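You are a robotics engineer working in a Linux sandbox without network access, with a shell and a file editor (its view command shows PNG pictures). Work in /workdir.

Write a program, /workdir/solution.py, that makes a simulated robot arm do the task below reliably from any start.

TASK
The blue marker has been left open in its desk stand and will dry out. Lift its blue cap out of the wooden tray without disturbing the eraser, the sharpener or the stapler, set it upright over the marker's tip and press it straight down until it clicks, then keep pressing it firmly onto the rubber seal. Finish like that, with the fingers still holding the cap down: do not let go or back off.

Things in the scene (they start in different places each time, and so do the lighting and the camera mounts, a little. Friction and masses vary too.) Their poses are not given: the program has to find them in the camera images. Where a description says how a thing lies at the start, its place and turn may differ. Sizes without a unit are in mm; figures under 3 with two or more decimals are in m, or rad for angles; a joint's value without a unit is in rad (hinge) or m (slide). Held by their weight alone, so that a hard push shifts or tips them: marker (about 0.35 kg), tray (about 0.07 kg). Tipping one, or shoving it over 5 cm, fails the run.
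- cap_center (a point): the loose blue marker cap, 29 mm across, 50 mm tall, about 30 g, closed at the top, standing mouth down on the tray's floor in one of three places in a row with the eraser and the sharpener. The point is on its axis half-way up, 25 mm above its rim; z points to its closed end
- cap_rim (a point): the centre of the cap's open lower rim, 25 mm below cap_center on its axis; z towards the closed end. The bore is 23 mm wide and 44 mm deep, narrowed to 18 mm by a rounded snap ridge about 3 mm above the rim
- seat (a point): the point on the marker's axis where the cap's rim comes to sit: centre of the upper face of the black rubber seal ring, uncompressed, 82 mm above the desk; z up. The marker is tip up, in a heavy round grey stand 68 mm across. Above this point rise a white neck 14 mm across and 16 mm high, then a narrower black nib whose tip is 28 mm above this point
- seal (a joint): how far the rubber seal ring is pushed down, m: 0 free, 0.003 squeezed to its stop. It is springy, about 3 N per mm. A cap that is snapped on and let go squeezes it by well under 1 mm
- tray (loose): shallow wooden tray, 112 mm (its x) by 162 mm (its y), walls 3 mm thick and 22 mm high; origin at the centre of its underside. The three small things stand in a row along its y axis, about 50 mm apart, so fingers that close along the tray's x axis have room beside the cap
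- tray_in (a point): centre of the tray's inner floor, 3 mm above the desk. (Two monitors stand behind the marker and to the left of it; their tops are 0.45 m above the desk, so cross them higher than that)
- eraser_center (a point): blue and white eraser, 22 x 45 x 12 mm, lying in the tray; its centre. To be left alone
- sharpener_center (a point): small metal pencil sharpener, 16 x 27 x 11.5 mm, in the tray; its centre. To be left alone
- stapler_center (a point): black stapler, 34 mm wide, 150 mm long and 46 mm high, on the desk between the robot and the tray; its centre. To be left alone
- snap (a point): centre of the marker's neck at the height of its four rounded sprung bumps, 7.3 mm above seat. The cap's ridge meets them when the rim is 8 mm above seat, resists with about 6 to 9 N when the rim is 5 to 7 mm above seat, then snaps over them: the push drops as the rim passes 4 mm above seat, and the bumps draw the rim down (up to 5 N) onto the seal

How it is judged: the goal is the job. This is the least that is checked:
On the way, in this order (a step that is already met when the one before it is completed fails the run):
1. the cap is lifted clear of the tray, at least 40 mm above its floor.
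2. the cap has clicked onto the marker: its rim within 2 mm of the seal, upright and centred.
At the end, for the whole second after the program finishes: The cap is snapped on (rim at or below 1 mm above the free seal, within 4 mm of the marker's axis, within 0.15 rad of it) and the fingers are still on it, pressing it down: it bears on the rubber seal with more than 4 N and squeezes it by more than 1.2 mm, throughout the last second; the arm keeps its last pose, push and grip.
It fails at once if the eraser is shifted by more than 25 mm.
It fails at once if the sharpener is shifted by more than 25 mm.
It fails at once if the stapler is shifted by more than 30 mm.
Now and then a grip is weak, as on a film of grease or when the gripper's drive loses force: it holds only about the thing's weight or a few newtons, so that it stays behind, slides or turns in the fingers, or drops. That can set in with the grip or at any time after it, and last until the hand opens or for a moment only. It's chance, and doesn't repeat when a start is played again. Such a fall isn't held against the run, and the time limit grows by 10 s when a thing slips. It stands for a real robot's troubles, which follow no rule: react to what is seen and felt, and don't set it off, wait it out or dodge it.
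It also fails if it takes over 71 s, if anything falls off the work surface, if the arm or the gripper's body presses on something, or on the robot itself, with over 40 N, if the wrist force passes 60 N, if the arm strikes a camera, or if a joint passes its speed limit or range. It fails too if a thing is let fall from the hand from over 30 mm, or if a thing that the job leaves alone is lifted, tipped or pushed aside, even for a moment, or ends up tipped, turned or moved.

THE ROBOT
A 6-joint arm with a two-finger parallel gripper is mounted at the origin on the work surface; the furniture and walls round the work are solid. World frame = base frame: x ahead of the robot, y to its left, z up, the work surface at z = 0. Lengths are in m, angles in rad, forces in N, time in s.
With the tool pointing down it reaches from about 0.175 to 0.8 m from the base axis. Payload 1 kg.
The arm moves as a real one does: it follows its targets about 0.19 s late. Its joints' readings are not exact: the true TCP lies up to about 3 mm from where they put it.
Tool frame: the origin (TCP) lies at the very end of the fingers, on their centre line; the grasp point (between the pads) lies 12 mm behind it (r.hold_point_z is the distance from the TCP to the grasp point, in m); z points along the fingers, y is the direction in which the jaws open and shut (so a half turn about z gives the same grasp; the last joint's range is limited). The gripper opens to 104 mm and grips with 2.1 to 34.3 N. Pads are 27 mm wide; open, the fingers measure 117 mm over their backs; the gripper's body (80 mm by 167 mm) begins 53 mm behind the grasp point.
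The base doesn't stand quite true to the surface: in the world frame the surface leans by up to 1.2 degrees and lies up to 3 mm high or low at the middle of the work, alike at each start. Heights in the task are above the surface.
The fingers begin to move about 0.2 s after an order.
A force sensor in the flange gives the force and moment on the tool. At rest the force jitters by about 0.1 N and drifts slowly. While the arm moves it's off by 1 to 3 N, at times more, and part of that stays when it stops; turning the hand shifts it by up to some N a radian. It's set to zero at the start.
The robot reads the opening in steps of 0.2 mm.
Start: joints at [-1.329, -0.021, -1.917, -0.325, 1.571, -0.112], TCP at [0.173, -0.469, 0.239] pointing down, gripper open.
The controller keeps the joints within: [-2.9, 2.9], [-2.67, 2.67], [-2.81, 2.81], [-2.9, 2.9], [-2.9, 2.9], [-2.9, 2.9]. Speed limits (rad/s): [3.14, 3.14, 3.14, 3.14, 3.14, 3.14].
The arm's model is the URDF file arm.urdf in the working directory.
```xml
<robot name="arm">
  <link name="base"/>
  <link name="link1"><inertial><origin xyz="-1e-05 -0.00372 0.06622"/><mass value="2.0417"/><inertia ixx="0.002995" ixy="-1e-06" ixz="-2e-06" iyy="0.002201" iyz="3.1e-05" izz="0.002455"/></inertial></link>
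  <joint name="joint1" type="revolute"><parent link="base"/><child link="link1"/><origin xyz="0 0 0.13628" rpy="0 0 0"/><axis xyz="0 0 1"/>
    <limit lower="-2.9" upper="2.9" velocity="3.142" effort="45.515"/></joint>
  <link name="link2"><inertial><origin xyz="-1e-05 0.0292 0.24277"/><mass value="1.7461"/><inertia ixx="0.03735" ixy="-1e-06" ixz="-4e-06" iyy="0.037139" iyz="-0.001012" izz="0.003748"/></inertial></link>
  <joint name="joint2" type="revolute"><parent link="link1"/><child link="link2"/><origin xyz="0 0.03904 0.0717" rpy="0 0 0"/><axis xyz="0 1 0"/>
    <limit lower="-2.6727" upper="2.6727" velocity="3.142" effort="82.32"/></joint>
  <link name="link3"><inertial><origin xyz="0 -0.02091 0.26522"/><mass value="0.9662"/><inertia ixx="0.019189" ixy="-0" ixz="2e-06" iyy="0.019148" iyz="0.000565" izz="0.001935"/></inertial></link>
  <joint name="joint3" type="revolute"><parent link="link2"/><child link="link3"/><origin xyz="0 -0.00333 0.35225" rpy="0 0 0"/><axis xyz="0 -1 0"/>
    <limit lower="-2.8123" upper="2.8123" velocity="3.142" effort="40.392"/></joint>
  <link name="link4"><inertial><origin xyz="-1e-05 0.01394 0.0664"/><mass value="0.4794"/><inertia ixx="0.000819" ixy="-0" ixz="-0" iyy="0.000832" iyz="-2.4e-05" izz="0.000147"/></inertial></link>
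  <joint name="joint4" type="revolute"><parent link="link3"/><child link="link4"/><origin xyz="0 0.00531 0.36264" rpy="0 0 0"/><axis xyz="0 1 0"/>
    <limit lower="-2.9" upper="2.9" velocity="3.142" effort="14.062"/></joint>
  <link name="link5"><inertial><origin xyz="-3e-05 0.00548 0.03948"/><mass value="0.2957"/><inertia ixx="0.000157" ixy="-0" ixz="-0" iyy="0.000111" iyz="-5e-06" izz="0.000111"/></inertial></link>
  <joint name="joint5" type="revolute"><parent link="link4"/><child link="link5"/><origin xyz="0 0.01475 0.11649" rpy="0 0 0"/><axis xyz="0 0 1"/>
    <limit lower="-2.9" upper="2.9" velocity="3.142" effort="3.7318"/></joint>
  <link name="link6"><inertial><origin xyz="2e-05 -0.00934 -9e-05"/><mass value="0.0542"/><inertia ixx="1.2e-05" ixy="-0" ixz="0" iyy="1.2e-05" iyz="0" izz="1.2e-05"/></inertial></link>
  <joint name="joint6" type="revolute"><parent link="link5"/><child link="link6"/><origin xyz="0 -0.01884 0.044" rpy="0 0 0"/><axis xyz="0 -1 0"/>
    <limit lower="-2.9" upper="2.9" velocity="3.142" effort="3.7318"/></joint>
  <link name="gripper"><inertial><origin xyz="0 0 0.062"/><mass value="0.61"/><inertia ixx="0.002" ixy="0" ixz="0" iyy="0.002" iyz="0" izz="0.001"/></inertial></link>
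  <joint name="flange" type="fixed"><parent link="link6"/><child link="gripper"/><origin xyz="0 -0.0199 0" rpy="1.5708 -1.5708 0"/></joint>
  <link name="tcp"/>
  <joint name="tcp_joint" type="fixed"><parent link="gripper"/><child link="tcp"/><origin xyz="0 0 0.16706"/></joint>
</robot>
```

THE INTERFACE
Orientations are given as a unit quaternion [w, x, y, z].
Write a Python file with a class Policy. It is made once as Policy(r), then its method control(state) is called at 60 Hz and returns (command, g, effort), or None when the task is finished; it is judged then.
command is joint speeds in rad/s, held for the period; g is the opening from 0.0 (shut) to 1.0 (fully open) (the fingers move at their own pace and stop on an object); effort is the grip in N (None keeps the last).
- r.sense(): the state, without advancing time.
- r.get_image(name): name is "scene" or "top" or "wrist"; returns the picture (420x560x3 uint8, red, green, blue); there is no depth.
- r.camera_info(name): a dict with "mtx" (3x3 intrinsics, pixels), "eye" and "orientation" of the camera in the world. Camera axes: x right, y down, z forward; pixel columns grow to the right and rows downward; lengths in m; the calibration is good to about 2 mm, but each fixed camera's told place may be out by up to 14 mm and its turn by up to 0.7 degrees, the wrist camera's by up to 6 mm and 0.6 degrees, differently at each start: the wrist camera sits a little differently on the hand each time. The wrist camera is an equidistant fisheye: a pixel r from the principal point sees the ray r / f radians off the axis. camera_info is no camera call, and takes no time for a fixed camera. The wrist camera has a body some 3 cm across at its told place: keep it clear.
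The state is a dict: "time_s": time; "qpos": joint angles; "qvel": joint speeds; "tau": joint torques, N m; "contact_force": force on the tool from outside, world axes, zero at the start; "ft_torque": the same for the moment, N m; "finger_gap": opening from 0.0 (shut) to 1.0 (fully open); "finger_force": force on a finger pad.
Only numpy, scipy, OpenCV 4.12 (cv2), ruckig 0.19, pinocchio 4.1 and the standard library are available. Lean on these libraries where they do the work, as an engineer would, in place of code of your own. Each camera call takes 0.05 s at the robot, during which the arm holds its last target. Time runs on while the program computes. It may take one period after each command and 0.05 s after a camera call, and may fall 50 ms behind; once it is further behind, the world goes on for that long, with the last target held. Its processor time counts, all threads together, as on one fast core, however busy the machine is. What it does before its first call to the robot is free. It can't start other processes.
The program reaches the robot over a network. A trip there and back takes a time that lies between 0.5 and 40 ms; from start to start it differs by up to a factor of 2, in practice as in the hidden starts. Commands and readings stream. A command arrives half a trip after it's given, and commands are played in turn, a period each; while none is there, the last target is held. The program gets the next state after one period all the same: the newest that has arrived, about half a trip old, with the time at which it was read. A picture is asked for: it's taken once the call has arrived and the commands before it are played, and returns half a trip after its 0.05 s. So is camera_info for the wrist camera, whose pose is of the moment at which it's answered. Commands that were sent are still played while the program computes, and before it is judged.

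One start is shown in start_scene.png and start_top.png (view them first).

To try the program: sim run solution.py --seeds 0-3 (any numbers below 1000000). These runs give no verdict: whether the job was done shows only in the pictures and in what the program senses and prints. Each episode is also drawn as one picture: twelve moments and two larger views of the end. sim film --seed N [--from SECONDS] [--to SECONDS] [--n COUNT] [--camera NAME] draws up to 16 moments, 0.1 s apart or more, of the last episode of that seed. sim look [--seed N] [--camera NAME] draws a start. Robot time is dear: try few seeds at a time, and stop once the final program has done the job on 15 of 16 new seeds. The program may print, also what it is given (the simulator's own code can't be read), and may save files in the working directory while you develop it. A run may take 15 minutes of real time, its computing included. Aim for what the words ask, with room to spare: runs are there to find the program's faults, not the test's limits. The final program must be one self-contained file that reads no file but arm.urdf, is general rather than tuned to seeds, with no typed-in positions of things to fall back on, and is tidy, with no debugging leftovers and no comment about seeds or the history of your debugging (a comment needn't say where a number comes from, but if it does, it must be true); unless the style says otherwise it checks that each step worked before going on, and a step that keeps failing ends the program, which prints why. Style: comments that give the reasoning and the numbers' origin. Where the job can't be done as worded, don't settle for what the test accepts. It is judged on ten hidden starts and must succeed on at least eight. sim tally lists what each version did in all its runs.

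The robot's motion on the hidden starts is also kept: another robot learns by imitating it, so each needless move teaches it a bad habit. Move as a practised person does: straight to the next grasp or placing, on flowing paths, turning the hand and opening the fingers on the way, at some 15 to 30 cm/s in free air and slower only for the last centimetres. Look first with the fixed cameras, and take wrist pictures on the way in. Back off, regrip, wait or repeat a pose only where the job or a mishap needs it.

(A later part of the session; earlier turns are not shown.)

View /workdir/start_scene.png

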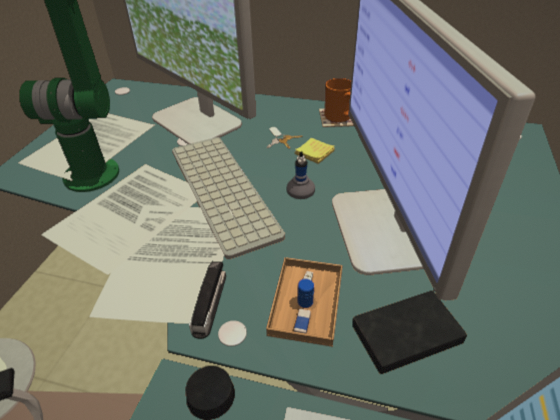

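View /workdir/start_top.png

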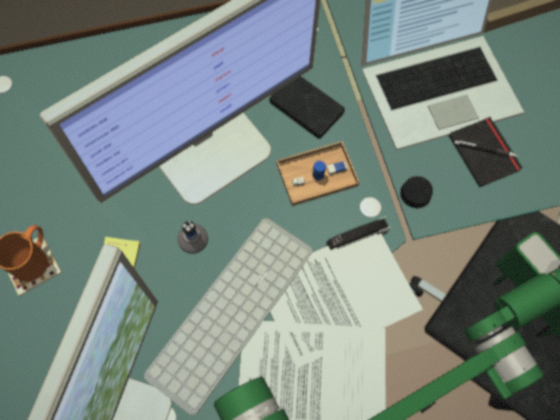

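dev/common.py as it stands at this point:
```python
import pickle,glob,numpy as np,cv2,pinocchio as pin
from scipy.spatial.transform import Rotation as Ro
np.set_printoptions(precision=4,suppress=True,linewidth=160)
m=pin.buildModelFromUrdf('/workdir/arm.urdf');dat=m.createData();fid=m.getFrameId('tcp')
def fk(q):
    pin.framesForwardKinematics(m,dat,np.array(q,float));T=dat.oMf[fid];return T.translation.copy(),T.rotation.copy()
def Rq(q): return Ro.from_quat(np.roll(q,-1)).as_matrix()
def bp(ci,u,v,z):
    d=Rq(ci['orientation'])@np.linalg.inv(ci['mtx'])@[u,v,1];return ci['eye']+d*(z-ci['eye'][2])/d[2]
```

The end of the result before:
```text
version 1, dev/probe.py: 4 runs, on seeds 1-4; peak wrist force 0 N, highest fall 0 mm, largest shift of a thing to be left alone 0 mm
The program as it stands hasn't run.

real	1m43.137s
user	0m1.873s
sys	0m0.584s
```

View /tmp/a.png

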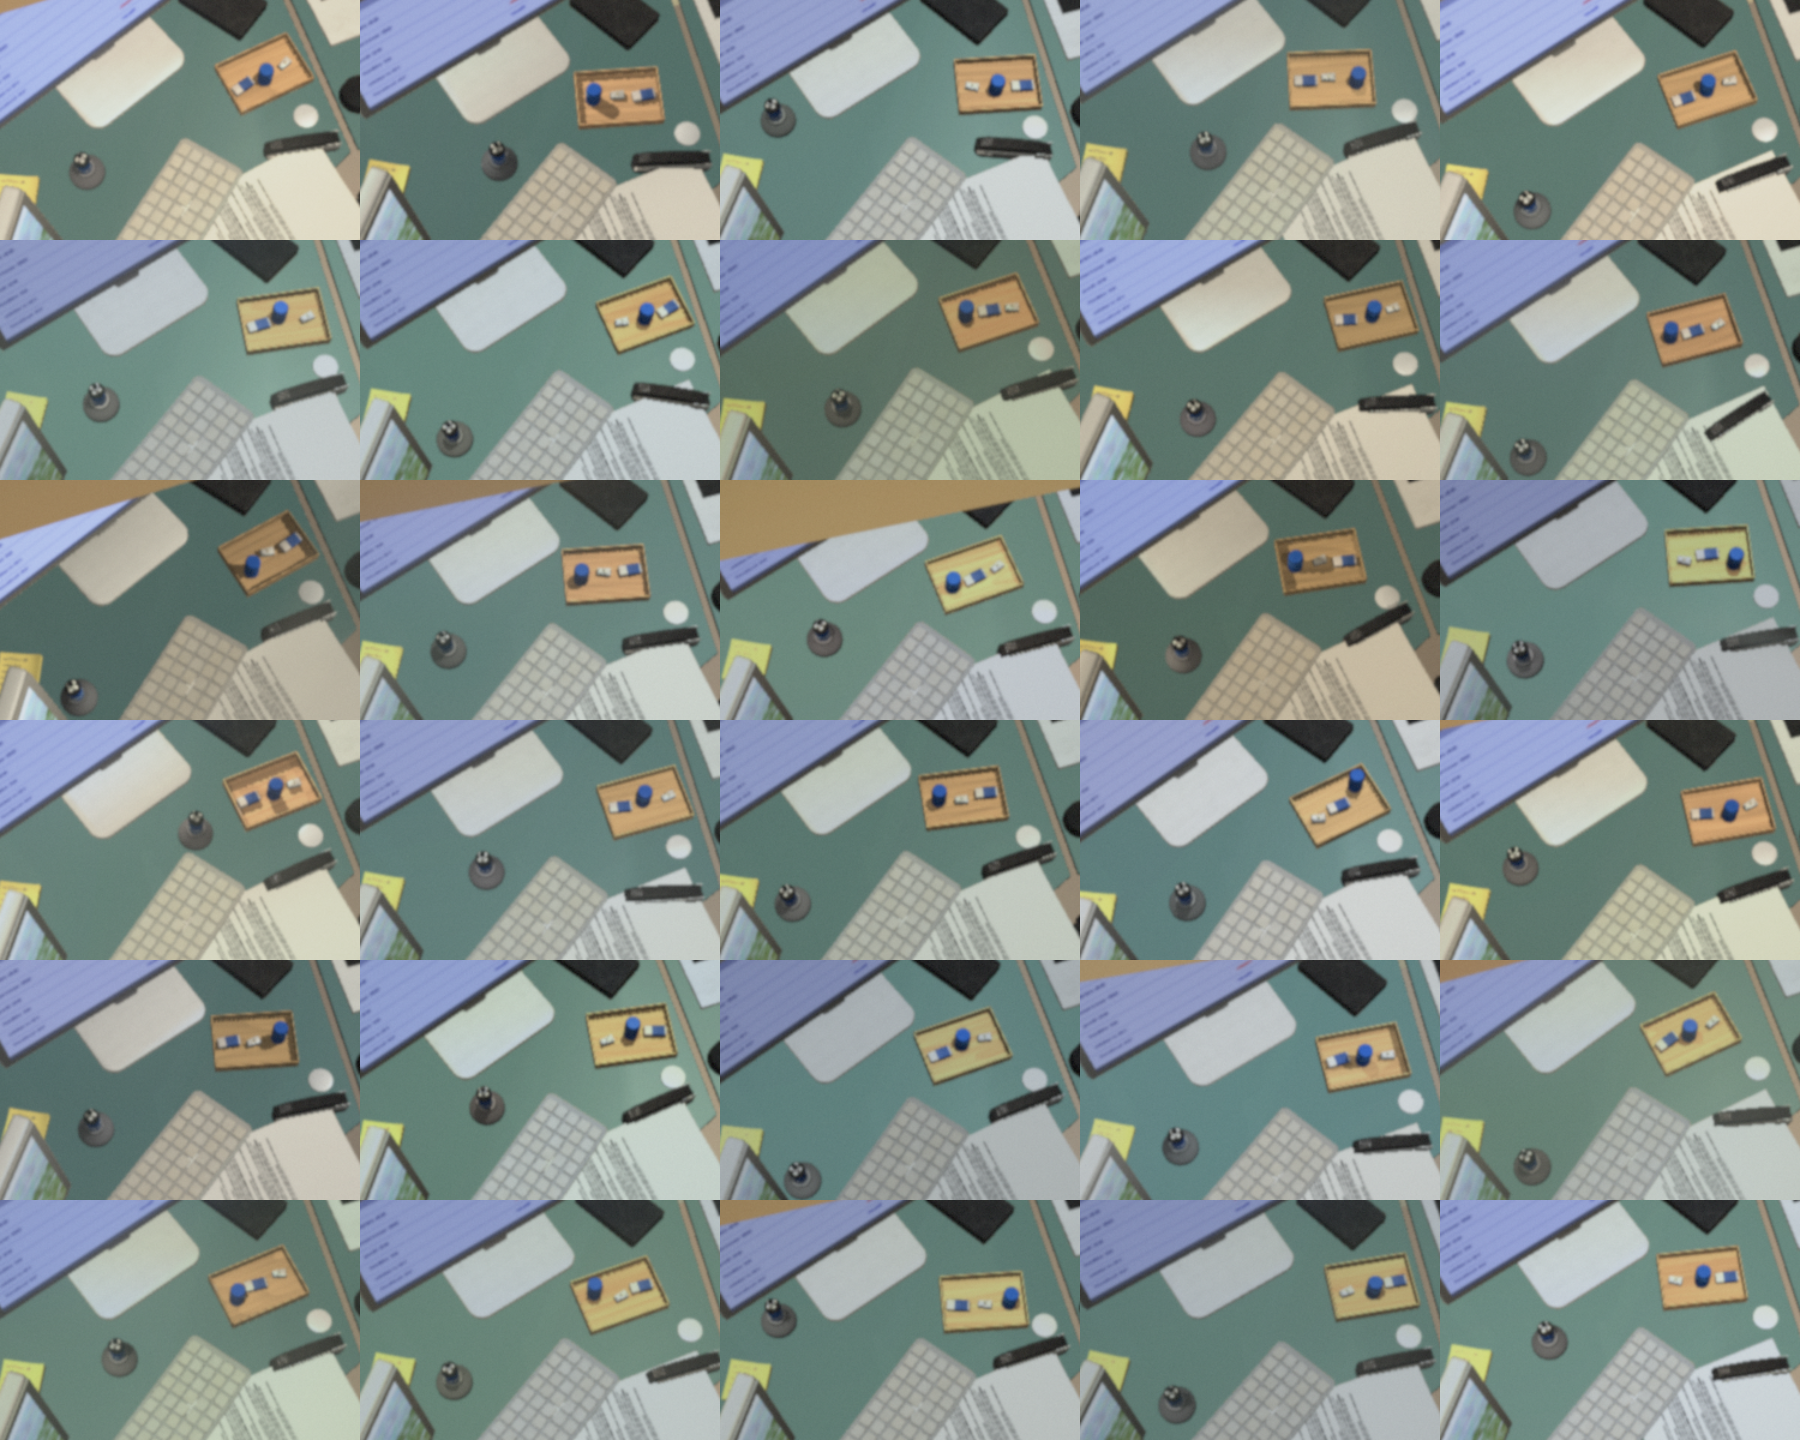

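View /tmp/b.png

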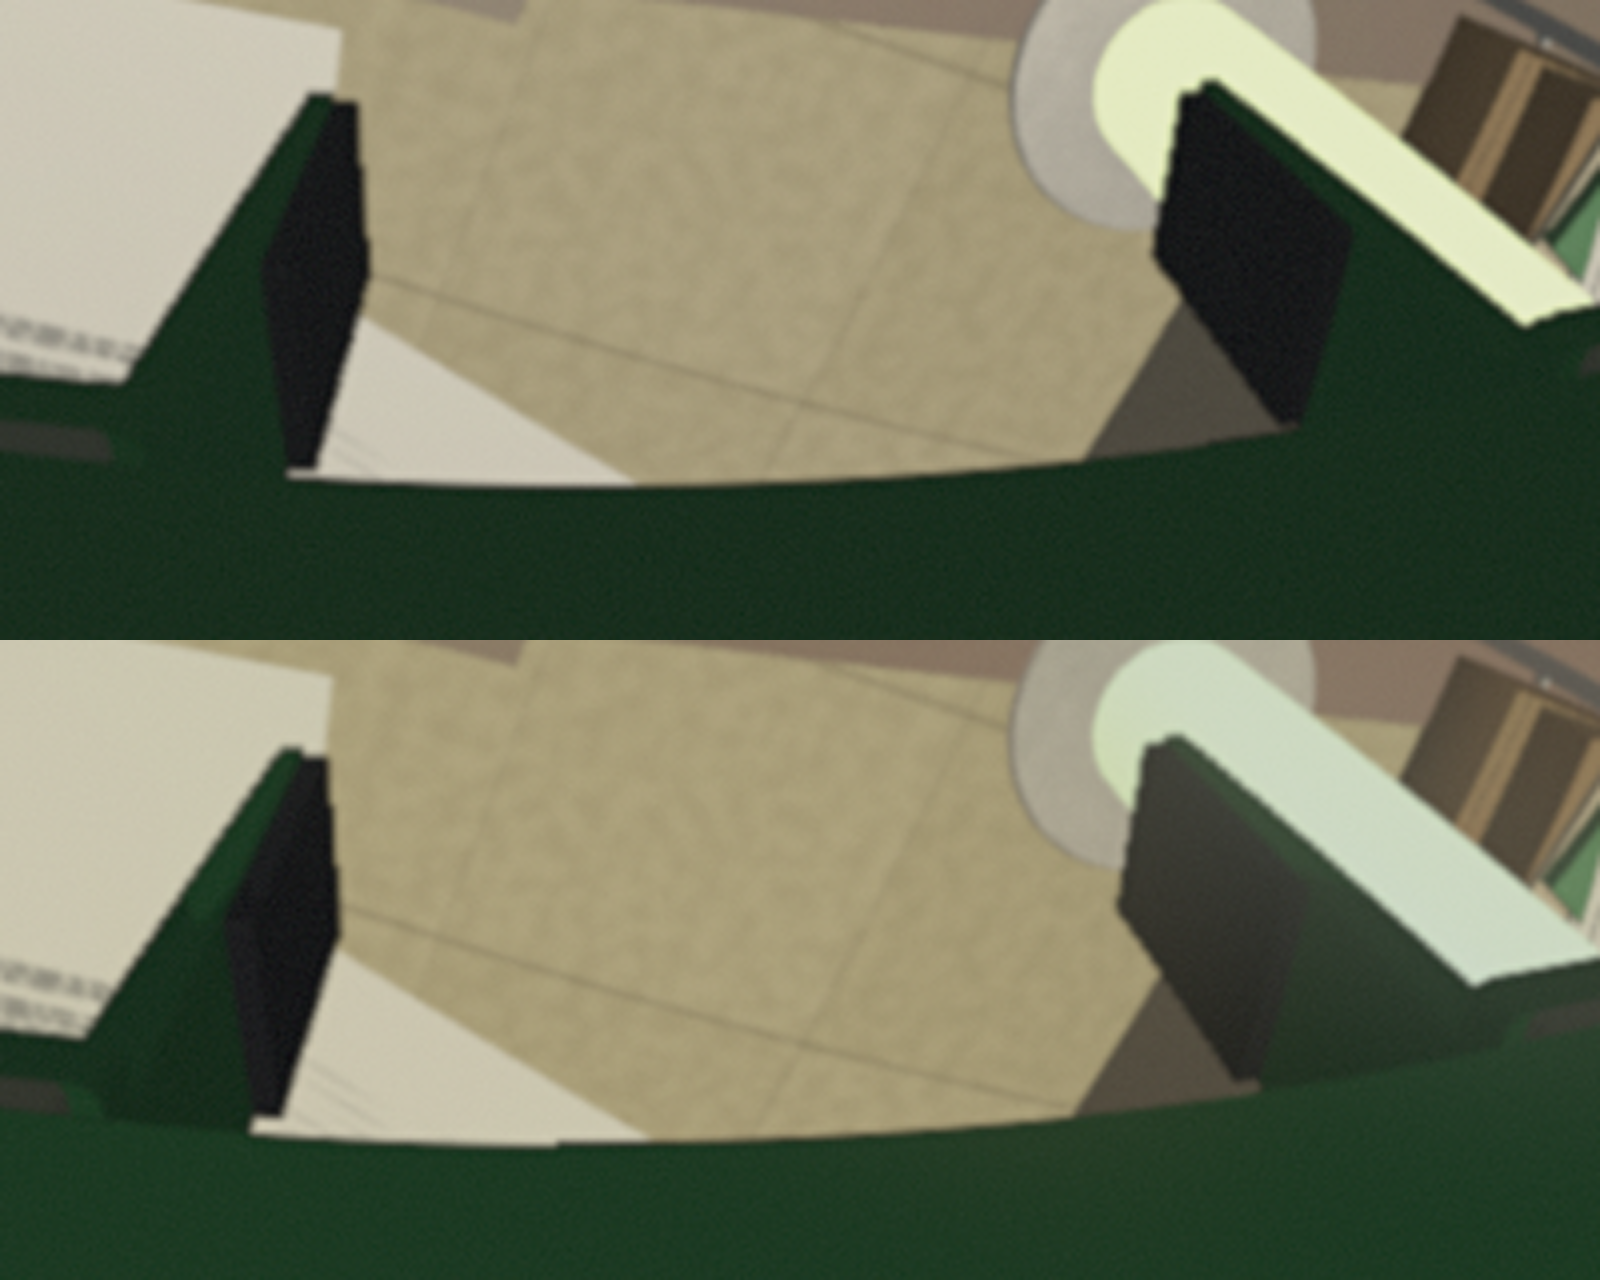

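```bash
cd /workdir/dev; python -c "
from common import *
fs=sorted(glob.glob('d/start*'))
D=[pickle.load(open(f,'rb')) for f in fs]
for d in D: print(d['top'][1]['eye'])
r=lambda a,k:cv2.resize(a,None,fx=k,fy=k,interpolation=cv2.INTER_CUBIC)
d=D[3]
cv2.imwrite('/tmp/a.png',r(d['top'][0],3)[...,::-1]);cv2.imwrite('/tmp/b.png',r(d['scene'][0],3)[...,::-1])
"
```

View /tmp/a.png

View /tmp/b.png

```text
[0.0605 0.0156 1.342 ]
[0.0748 0.0157 1.3351]
[0.067  0.0271 1.3042]
[0.0708 0.0242 1.2973]
```

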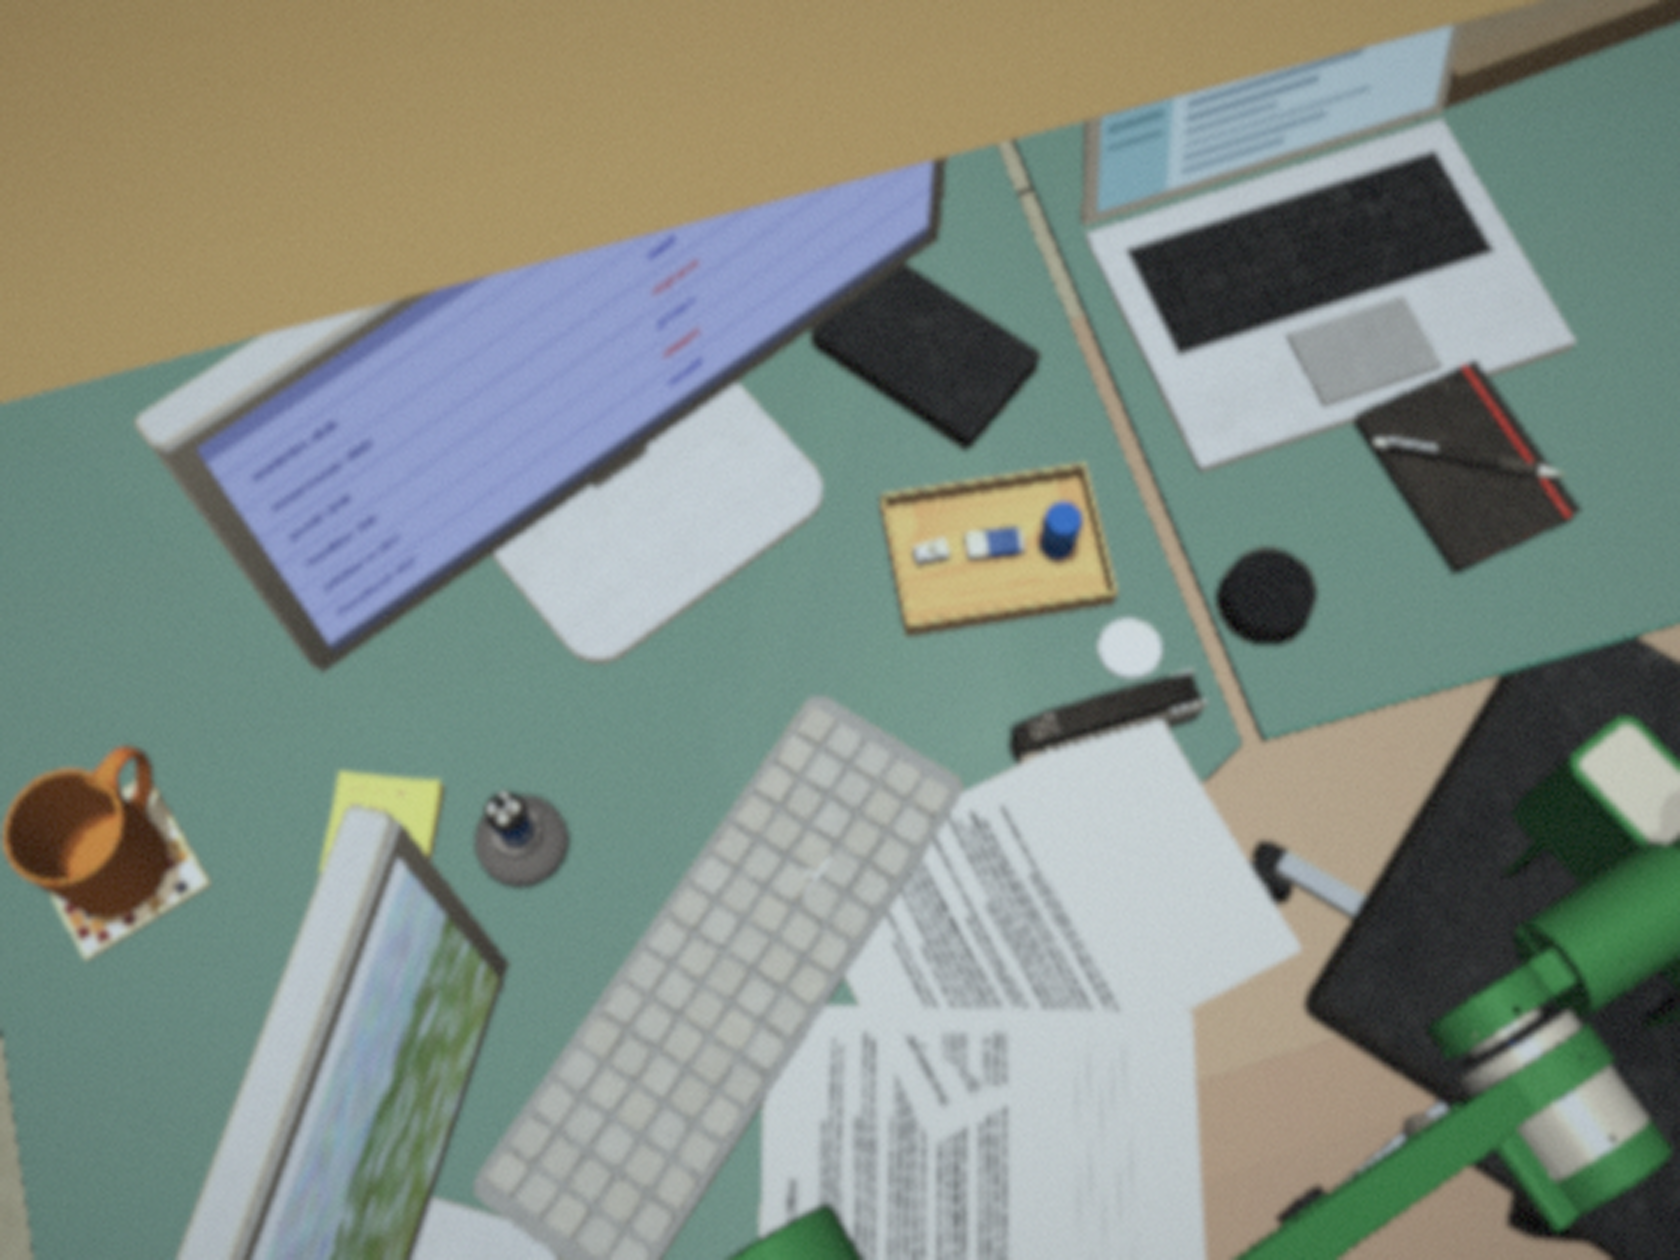

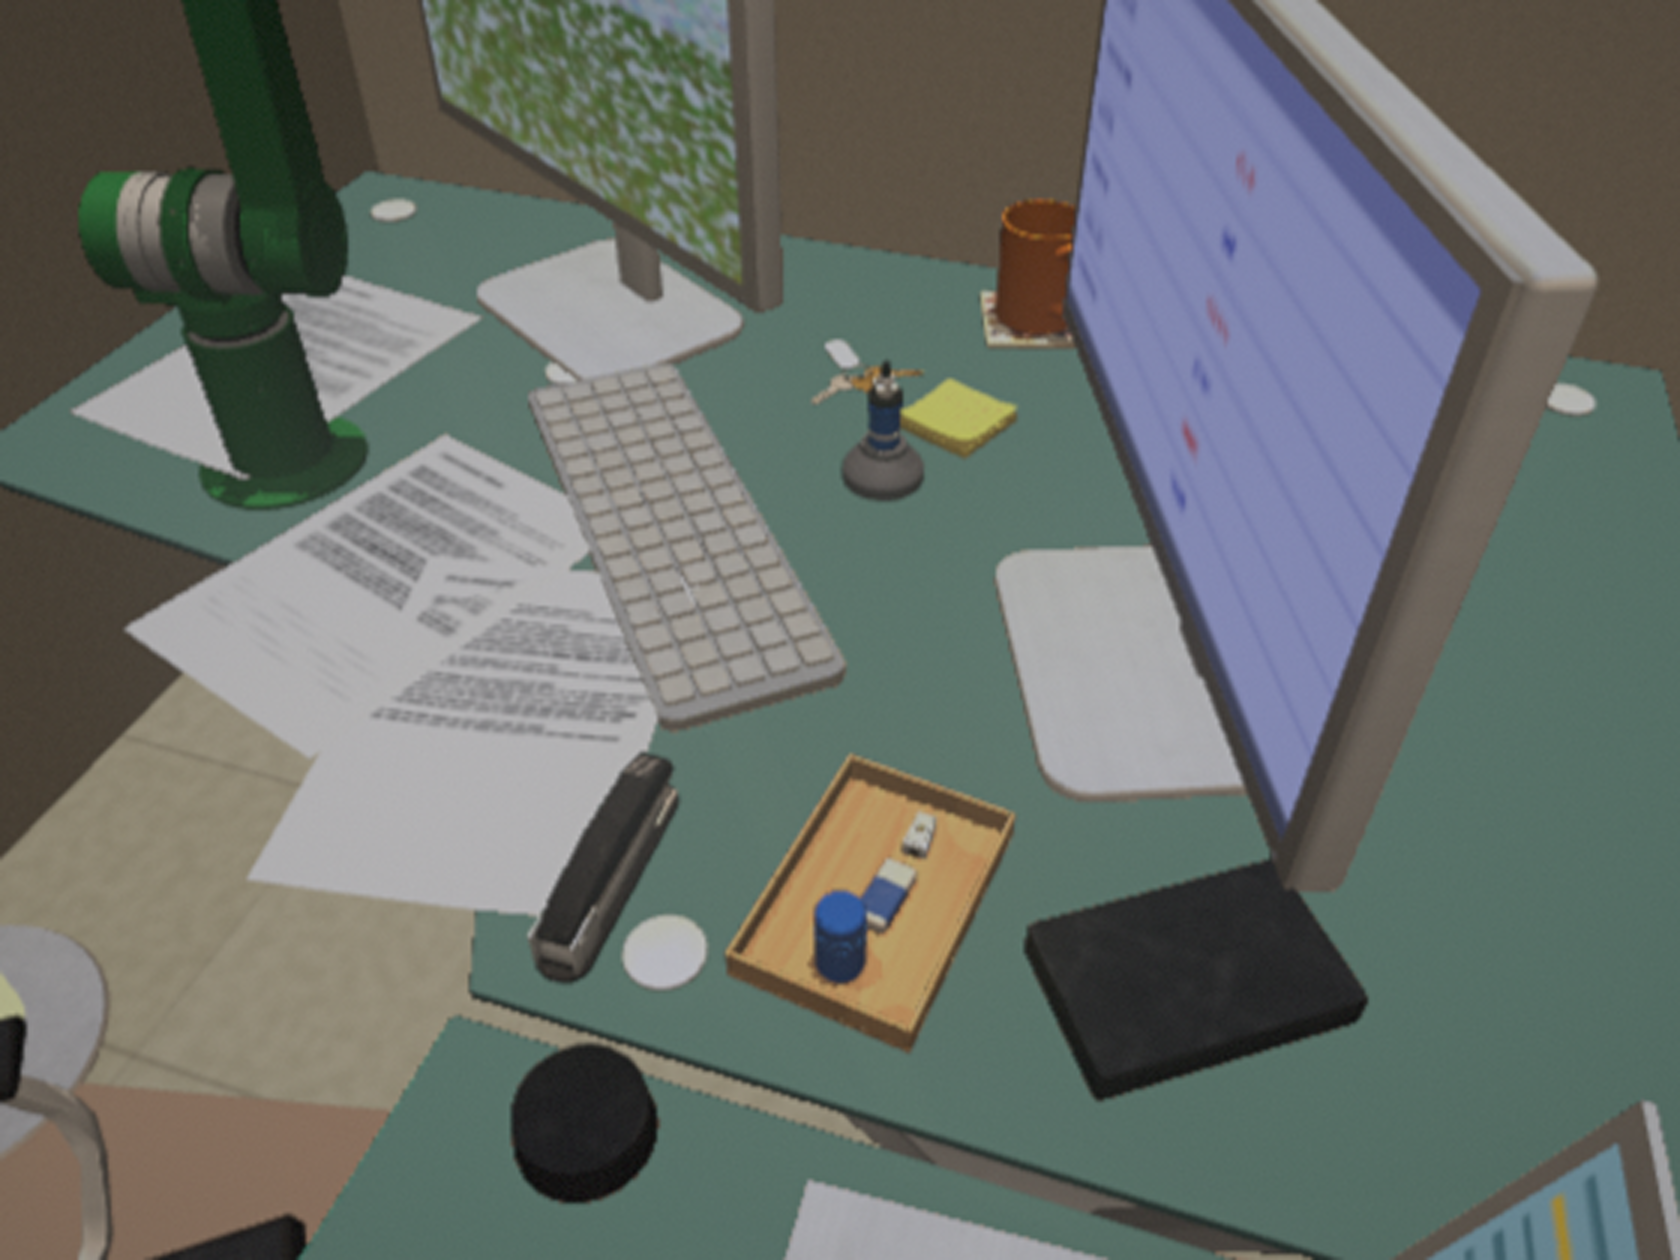

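```bash
cd /workdir/dev; cat > reg.py <<'E'
from common import *
fs=sorted(glob.glob('d/start*'))
D=[pickle.load(open(f,'rb')) for f in fs]
ref=D[3]
def ray(ci,u,v):
    d=Rq(ci['orientation'])@np.linalg.inv(ci['mtx'])@[u,v,1];return d/np.linalg.norm(d)
def tri(a,b):
    A=0;B=0
    for n,p in (('top',a),('scene',b)):
        ci=ref[n][1];d=ray(ci,p[0]/3-.33,p[1]/3-.33);P=np.eye(3)-np.outer(d,d);A=A+P;B=B+P@ci['eye']
    return np.linalg.solve(A,B)
print('main LL',tri((323,668),(1066,312)),'LR',tri((938,238),(1287,885)),'left LR',tri((503,972),(748,305)))
print('tops',bp(ref['top'][1],168/3,452/3,.45),bp(ref['top'][1],410/3,297/3,.45),bp(ref['scene'][1],1515/3,283/3,.45))
print('left tops',bp(ref['top'][1],397/3,822/3,.45),bp(ref['top'][1],352/3,806/3,.45),bp(ref['top'][1],250/3,1260/3,.45))
print('stand',tri((521,840),(882,468)))
sift=cv2.SIFT_create()
out={}
for s in range(10,40):
    o={}
    for n in ('top','scene'):
        im=cv2.imread(f'l/{n}_{s}.png')[...,::-1].copy()
        up=lambda a:cv2.cvtColor(a,cv2.COLOR_RGB2GRAY)
        k0,d0=sift.detectAndCompute(up(ref[n][0]),None);k1,d1=sift.detectAndCompute(up(im),None)
        M=[a for a,b in cv2.BFMatcher().knnMatch(d0,d1,k=2) if a.distance<.8*b.distance]
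        P=np.array([bp(ref[n][1],*k0[a.queryIdx].pt,0.003) for a in M]);U=np.array([k1[a.trainIdx].pt for a in M])
        R0=Rq(ref[n][1]['orientation']).T
        ok,rv,tv,inl=cv2.solvePnPRansac(P,U,ref[n][1]['mtx'],None,cv2.Rodrigues(R0)[0],(-R0@ref[n][1]['eye']).reshape(3,1),True,500,1.2)
        R=cv2.Rodrigues(rv)[0].T
        o[n]=(im,dict(mtx=ref[n][1]['mtx'],eye=-R@tv.ravel(),orientation=np.roll(Ro.from_matrix(R).as_quat(),1)))
    out[s]=o
print(np.array([[*o['top'][1]['eye'],*o['scene'][1]['eye']] for o in out.values()]).std(0))
pickle.dump(out,open('looks.pkl','wb'))
E
python reg.py; python -c "
from common import *
L=pickle.load(open('looks.pkl','rb'))
def f(im):
    a=cv2.GaussianBlur(im,(0,0),.8).astype('f4');r,g,b=a.transpose(2,0,1)
    return np.clip((b-np.maximum(r,g))/(b+10)*400,0,255).astype('u1')
cv2.imwrite('/tmp/a.png',np.vstack([np.hstack([f(L[s][n][0]) for s in ss]) for ss in ((17,20,23),(24,25,32)) for n in ('top','scene')]))
"
```

View /tmp/a.png

```text
main LL [0.5904 0.224  0.1344] LR [ 0.7953 -0.2814  0.122 ] left LR [0.35   0.1565 0.137 ]
tops [0.5871 0.2197 0.45  ] [0.6384 0.0802 0.45  ] [ 0.804  -0.2831  0.45  ]
left tops [0.3591 0.1513 0.45  ] [0.3733 0.17   0.45  ] [0.1851 0.2571 0.45  ]
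stand [0.4684 0.1357 0.0174]
[ 90563.9777  37566.287  252637.7098      0.0102      0.0109      0.0084]
```

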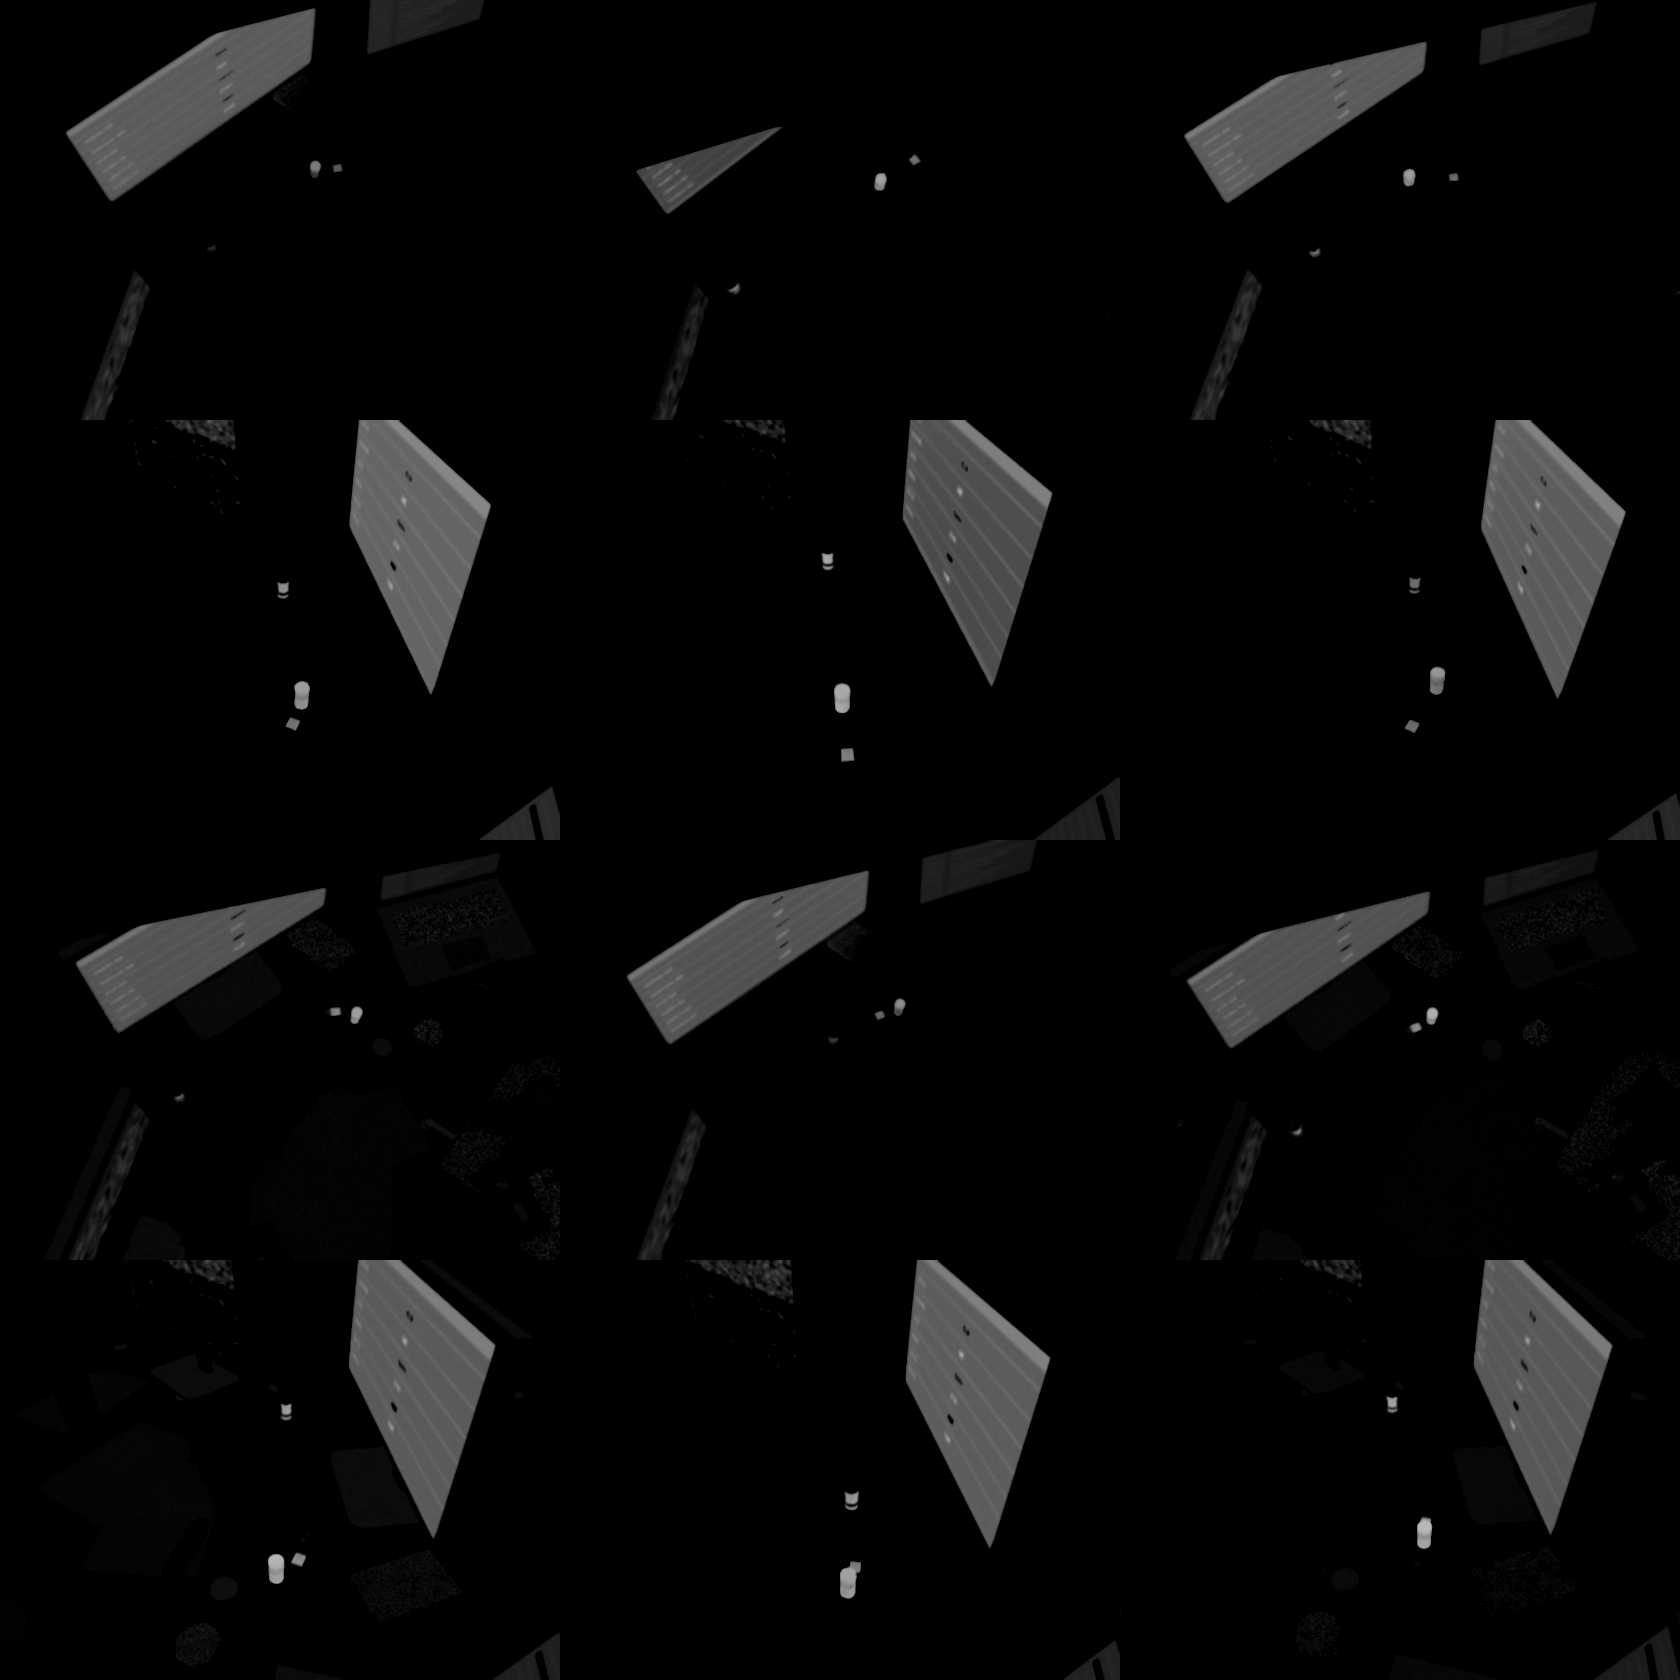

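```bash
cd /workdir/dev; python - <<'E'
import re
s=open('reg.py').read()
s=s.replace("        R=cv2.Rodrigues(rv)[0].T\n","""        from scipy.optimize import least_squares
        K=ref[n][1]['mtx'];e0=ref[n][1]['eye'];UU=U[inl.ravel()];PP=P[inl.ravel()]
        def res(x):
            c=(PP-e0-x[:3])@(Ro.from_rotvec(x[3:]).as_matrix()@R0.T)@K.T
            return np.r_[(c[:,:2]/c[:,2:]-UU).ravel(),x[:3]/.02]
        x=least_squares(res,np.zeros(6),loss='soft_l1').x
        R=Ro.from_rotvec(x[3:]).as_matrix()@R0.T;tv=-R.T@(e0+x[:3])
""")
open('reg.py','w').write(s)
E
python reg.py | tail -1
cat > coarse.py <<'E'
from common import *
L=pickle.load(open('looks.pkl','rb'))
def blue(im):
    r,g,b=cv2.split(cv2.GaussianBlur(im,(0,0),.8).astype('f4'));return (b-np.maximum(r,g))/(b+10)
def wood(im):
    r,g,b=cv2.split(cv2.GaussianBlur(im,(0,0),.8).astype('f4'));return (r-b)/(r+10)
for s,o in L.items():
    line=f'{s} '
    for n in ('scene','top'):
        im,ci=o[n]
        k,lab,st,ce=cv2.connectedComponentsWithStats(cv2.morphologyEx((blue(im)>.2).astype('u1'),cv2.MORPH_CLOSE,np.ones((5,3),'u1')))
        for i in range(1,k):
            if 8<st[i,4]<2000:
                p=bp(ci,*ce[i],.05);a=st[i,4]*(np.linalg.norm(p-ci['eye'])/ci['mtx'][0,0]*1000)**2
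                line+=f'{p[:2].round(3)}:{a:.0f} '
        line+=' | '
    print(line)
cv2.imwrite('/tmp/a.png',np.vstack([np.hstack([np.clip(wood(L[s][n][0])*400,0,255).astype('u1') for s in ss]) for ss in ((17,20,23),(24,25,32)) for n in ('top','scene')]))
E
python coarse.py
```

View /tmp/a.png

```text
[0.0129 0.0147 0.5937 0.0101 0.0109 0.0083]
10 [0.506 0.109]:602 [ 0.59  -0.288]:1298  | [ 0.83  -0.198]:355 [0.794 0.03 ]:130 [0.72  0.089]:49 [ 0.565 -0.282]:739 [ 0.558 -0.241]:209  | 
11 [0.498 0.03 ]:814 [ 0.596 -0.19 ]:1249 [ 0.586 -0.301]:346  | [ 0.576 -0.176]:807 [ 0.551 -0.272]:287 [0.493 0.018]:179  | 
12 [0.605 0.155]:844 [ 0.581 -0.295]:1169 [ 0.581 -0.362]:401  | [ 0.562 -0.279]:796 [ 0.547 -0.332]:292 [0.597 0.138]:171  | 
13 [0.49  0.048]:802 [ 0.595 -0.202]:309 [ 0.568 -0.275]:1161  | [ 0.548 -0.261]:649 [ 0.561 -0.172]:245  | 
14 [0.43  0.129]:416 [ 0.595 -0.261]:1189  | [ 0.977 -0.261]:1945 [ 0.91  -0.248]:1151 [ 0.903 -0.307]:75 [ 0.875 -0.3  ]:61 [ 0.851 -0.236]:77 [ 0.863 -0.127]:52 [ 0.836 -0.082]:976 [ 0.821 -0.017]:140 [0.842 0.086]:62 [0.819 0.062]:117 [0.829 0.119]:96 [0.801 0.032]:94 [0.784 0.076]:185 [0.756 0.009]:96 [0.767 0.121]:59 [ 0.572 -0.247]:838 [ 0.557 -0.204]:238 [0.428 0.115]:98  | 
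15 [0.496 0.1  ]:874 [ 0.604 -0.287]:1288  | [ 0.596 -0.265]:581 [ 0.573 -0.225]:256  | 
16 [0.418 0.128]:739 [ 0.587 -0.298]:1126 [ 0.6  -0.36]:355  | [ 0.568 -0.281]:797 [ 0.569 -0.33 ]:276 [0.416 0.116]:83  | 
17 [0.474 0.054]:705 [ 0.592 -0.234]:1117 [ 0.594 -0.296]:289  | [ 0.58 -0.22]:453 [ 0.561 -0.266]:153  | 
18 [0.452 0.082]:533 [ 0.6   -0.303]:1396  | [ 0.574 -0.292]:767 [ 0.567 -0.244]:238 [0.449 0.069]:69  | 
19 [0.41  0.137]:755 [ 0.589 -0.203]:1198 [ 0.593 -0.264]:297  | [ 0.569 -0.189]:723 [ 0.558 -0.235]:261  | 
20 [0.425 0.147]:942 [ 0.569 -0.253]:1234 [ 0.604 -0.357]:365  | [0.553 0.099]:6554 [ 0.007 -1.14 ]:2924 [0.704 0.591]:5454 [0.758 0.675]:573 [0.633 0.57 ]:5879 [-0.032 -0.835]:9497 [0.567 0.549]:5910 [0.483 0.548]:10319 [-0.3    0.477]:1283  | 
21 [0.498 0.113]:735 [ 0.595 -0.189]:1120 [ 0.596 -0.301]:334  | [ 0.583 -0.176]:518 [ 0.563 -0.271]:265  | 
22 [0.516 0.101]:226 [ 0.574 -0.17 ]:543 [ 0.591 -0.249]:214  | [0.678 0.182]:5243 [ 0.559 -0.175]:721 [ 0.56  -0.223]:253 [0.514 0.079]:86  | 
23 [0.471 0.074]:597 [ 0.598 -0.194]:1134 [ 0.587 -0.303]:281  | [ 0.578 -0.186]:839 [ 0.547 -0.281]:223 [0.475 0.062]:112  | 
24 [0.462 0.134]:774 [ 0.6   -0.278]:345 [ 0.569 -0.305]:1144  | [ 0.548 -0.289]:744 [ 0.566 -0.247]:321 [0.457 0.125]:45  | 
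25 [ 0.554 -0.12 ]:710 [ 0.599 -0.3  ]:1525  | [ 0.575 -0.294]:519 [ 0.564 -0.242]:205  | 
26 [0.506 0.036]:749 [ 0.594 -0.297]:1338  | [ 0.578 -0.29 ]:759 [ 0.563 -0.246]:264 [0.5   0.029]:66  | 
27 [0.464 0.143]:804 [ 0.607 -0.203]:1223 [ 0.6   -0.312]:358  | [ 0.587 -0.186]:777 [ 0.565 -0.279]:274 [0.459 0.126]:100  | 
28 [0.47  0.071]:599 [ 0.806 -0.15 ]:32 [ 0.586 -0.293]:311 [ 0.615 -0.322]:1081  | [ 0.838 -0.277]:65 [ 0.8   -0.187]:56 [ 0.596 -0.307]:910 [0.703 0.081]:47 [ 0.555 -0.263]:318 [0.468 0.06 ]:141  | 
29 [0.557 0.133]:772 [ 0.582 -0.299]:1475  | [ 0.559 -0.287]:786 [ 0.563 -0.241]:230 [0.554 0.115]:125  | 
30 [0.473 0.114]:867 [ 0.603 -0.214]:281 [ 0.592 -0.291]:1134  | [ 0.572 -0.274]:858 [ 0.575 -0.182]:290  | 
31 [0.52  0.033]:405 [ 0.598 -0.299]:966 [ 0.59  -0.362]:329  | [ 0.577 -0.282]:764 [ 0.555 -0.327]:273 [0.513 0.023]:116  | 
32 [0.414 0.142]:823 [ 0.601 -0.235]:1282  | [ 0.578 -0.222]:772 [ 0.561 -0.178]:339 [0.41  0.131]:95  | 
33 [0.473 0.121]:785 [ 0.598 -0.265]:1482  | [0.71  0.076]:59 [ 0.57  -0.262]:822 [ 0.57  -0.219]:352 [0.469 0.102]:170  | 
34 [0.416 0.128]:466 [ 0.591 -0.243]:1110  | [ 0.577 -0.233]:488 [ 0.564 -0.19 ]:152  | 
35 [0.504 0.05 ]:742 [ 0.571 -0.209]:1160 [ 0.593 -0.268]:292  | [ 0.56  -0.238]:183 [ 0.556 -0.196]:561  | 
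36 [0.468 0.122]:699 [ 0.598 -0.188]:1162 [ 0.598 -0.294]:289  | [ 0.585 -0.173]:566 [ 0.565 -0.264]:203  | 
37 [0.608 0.159]:517 [ 0.569 -0.218]:242 [ 0.55  -0.291]:926  | [ 0.531 -0.278]:750 [ 0.539 -0.185]:238 [0.611 0.149]:168  | 
38 [0.421 0.122]:699 [ 0.588 -0.302]:1135 [ 0.604 -0.363]:392  | [ 0.572 -0.287]:643 [ 0.572 -0.332]:265  | 
39 [0.519 0.091]:304 [ 0.588 -0.248]:995 [ 0.588 -0.312]:302  | [ 0.568 -0.233]:769 [ 0.554 -0.282]:279 [0.515 0.07 ]:150  |
```

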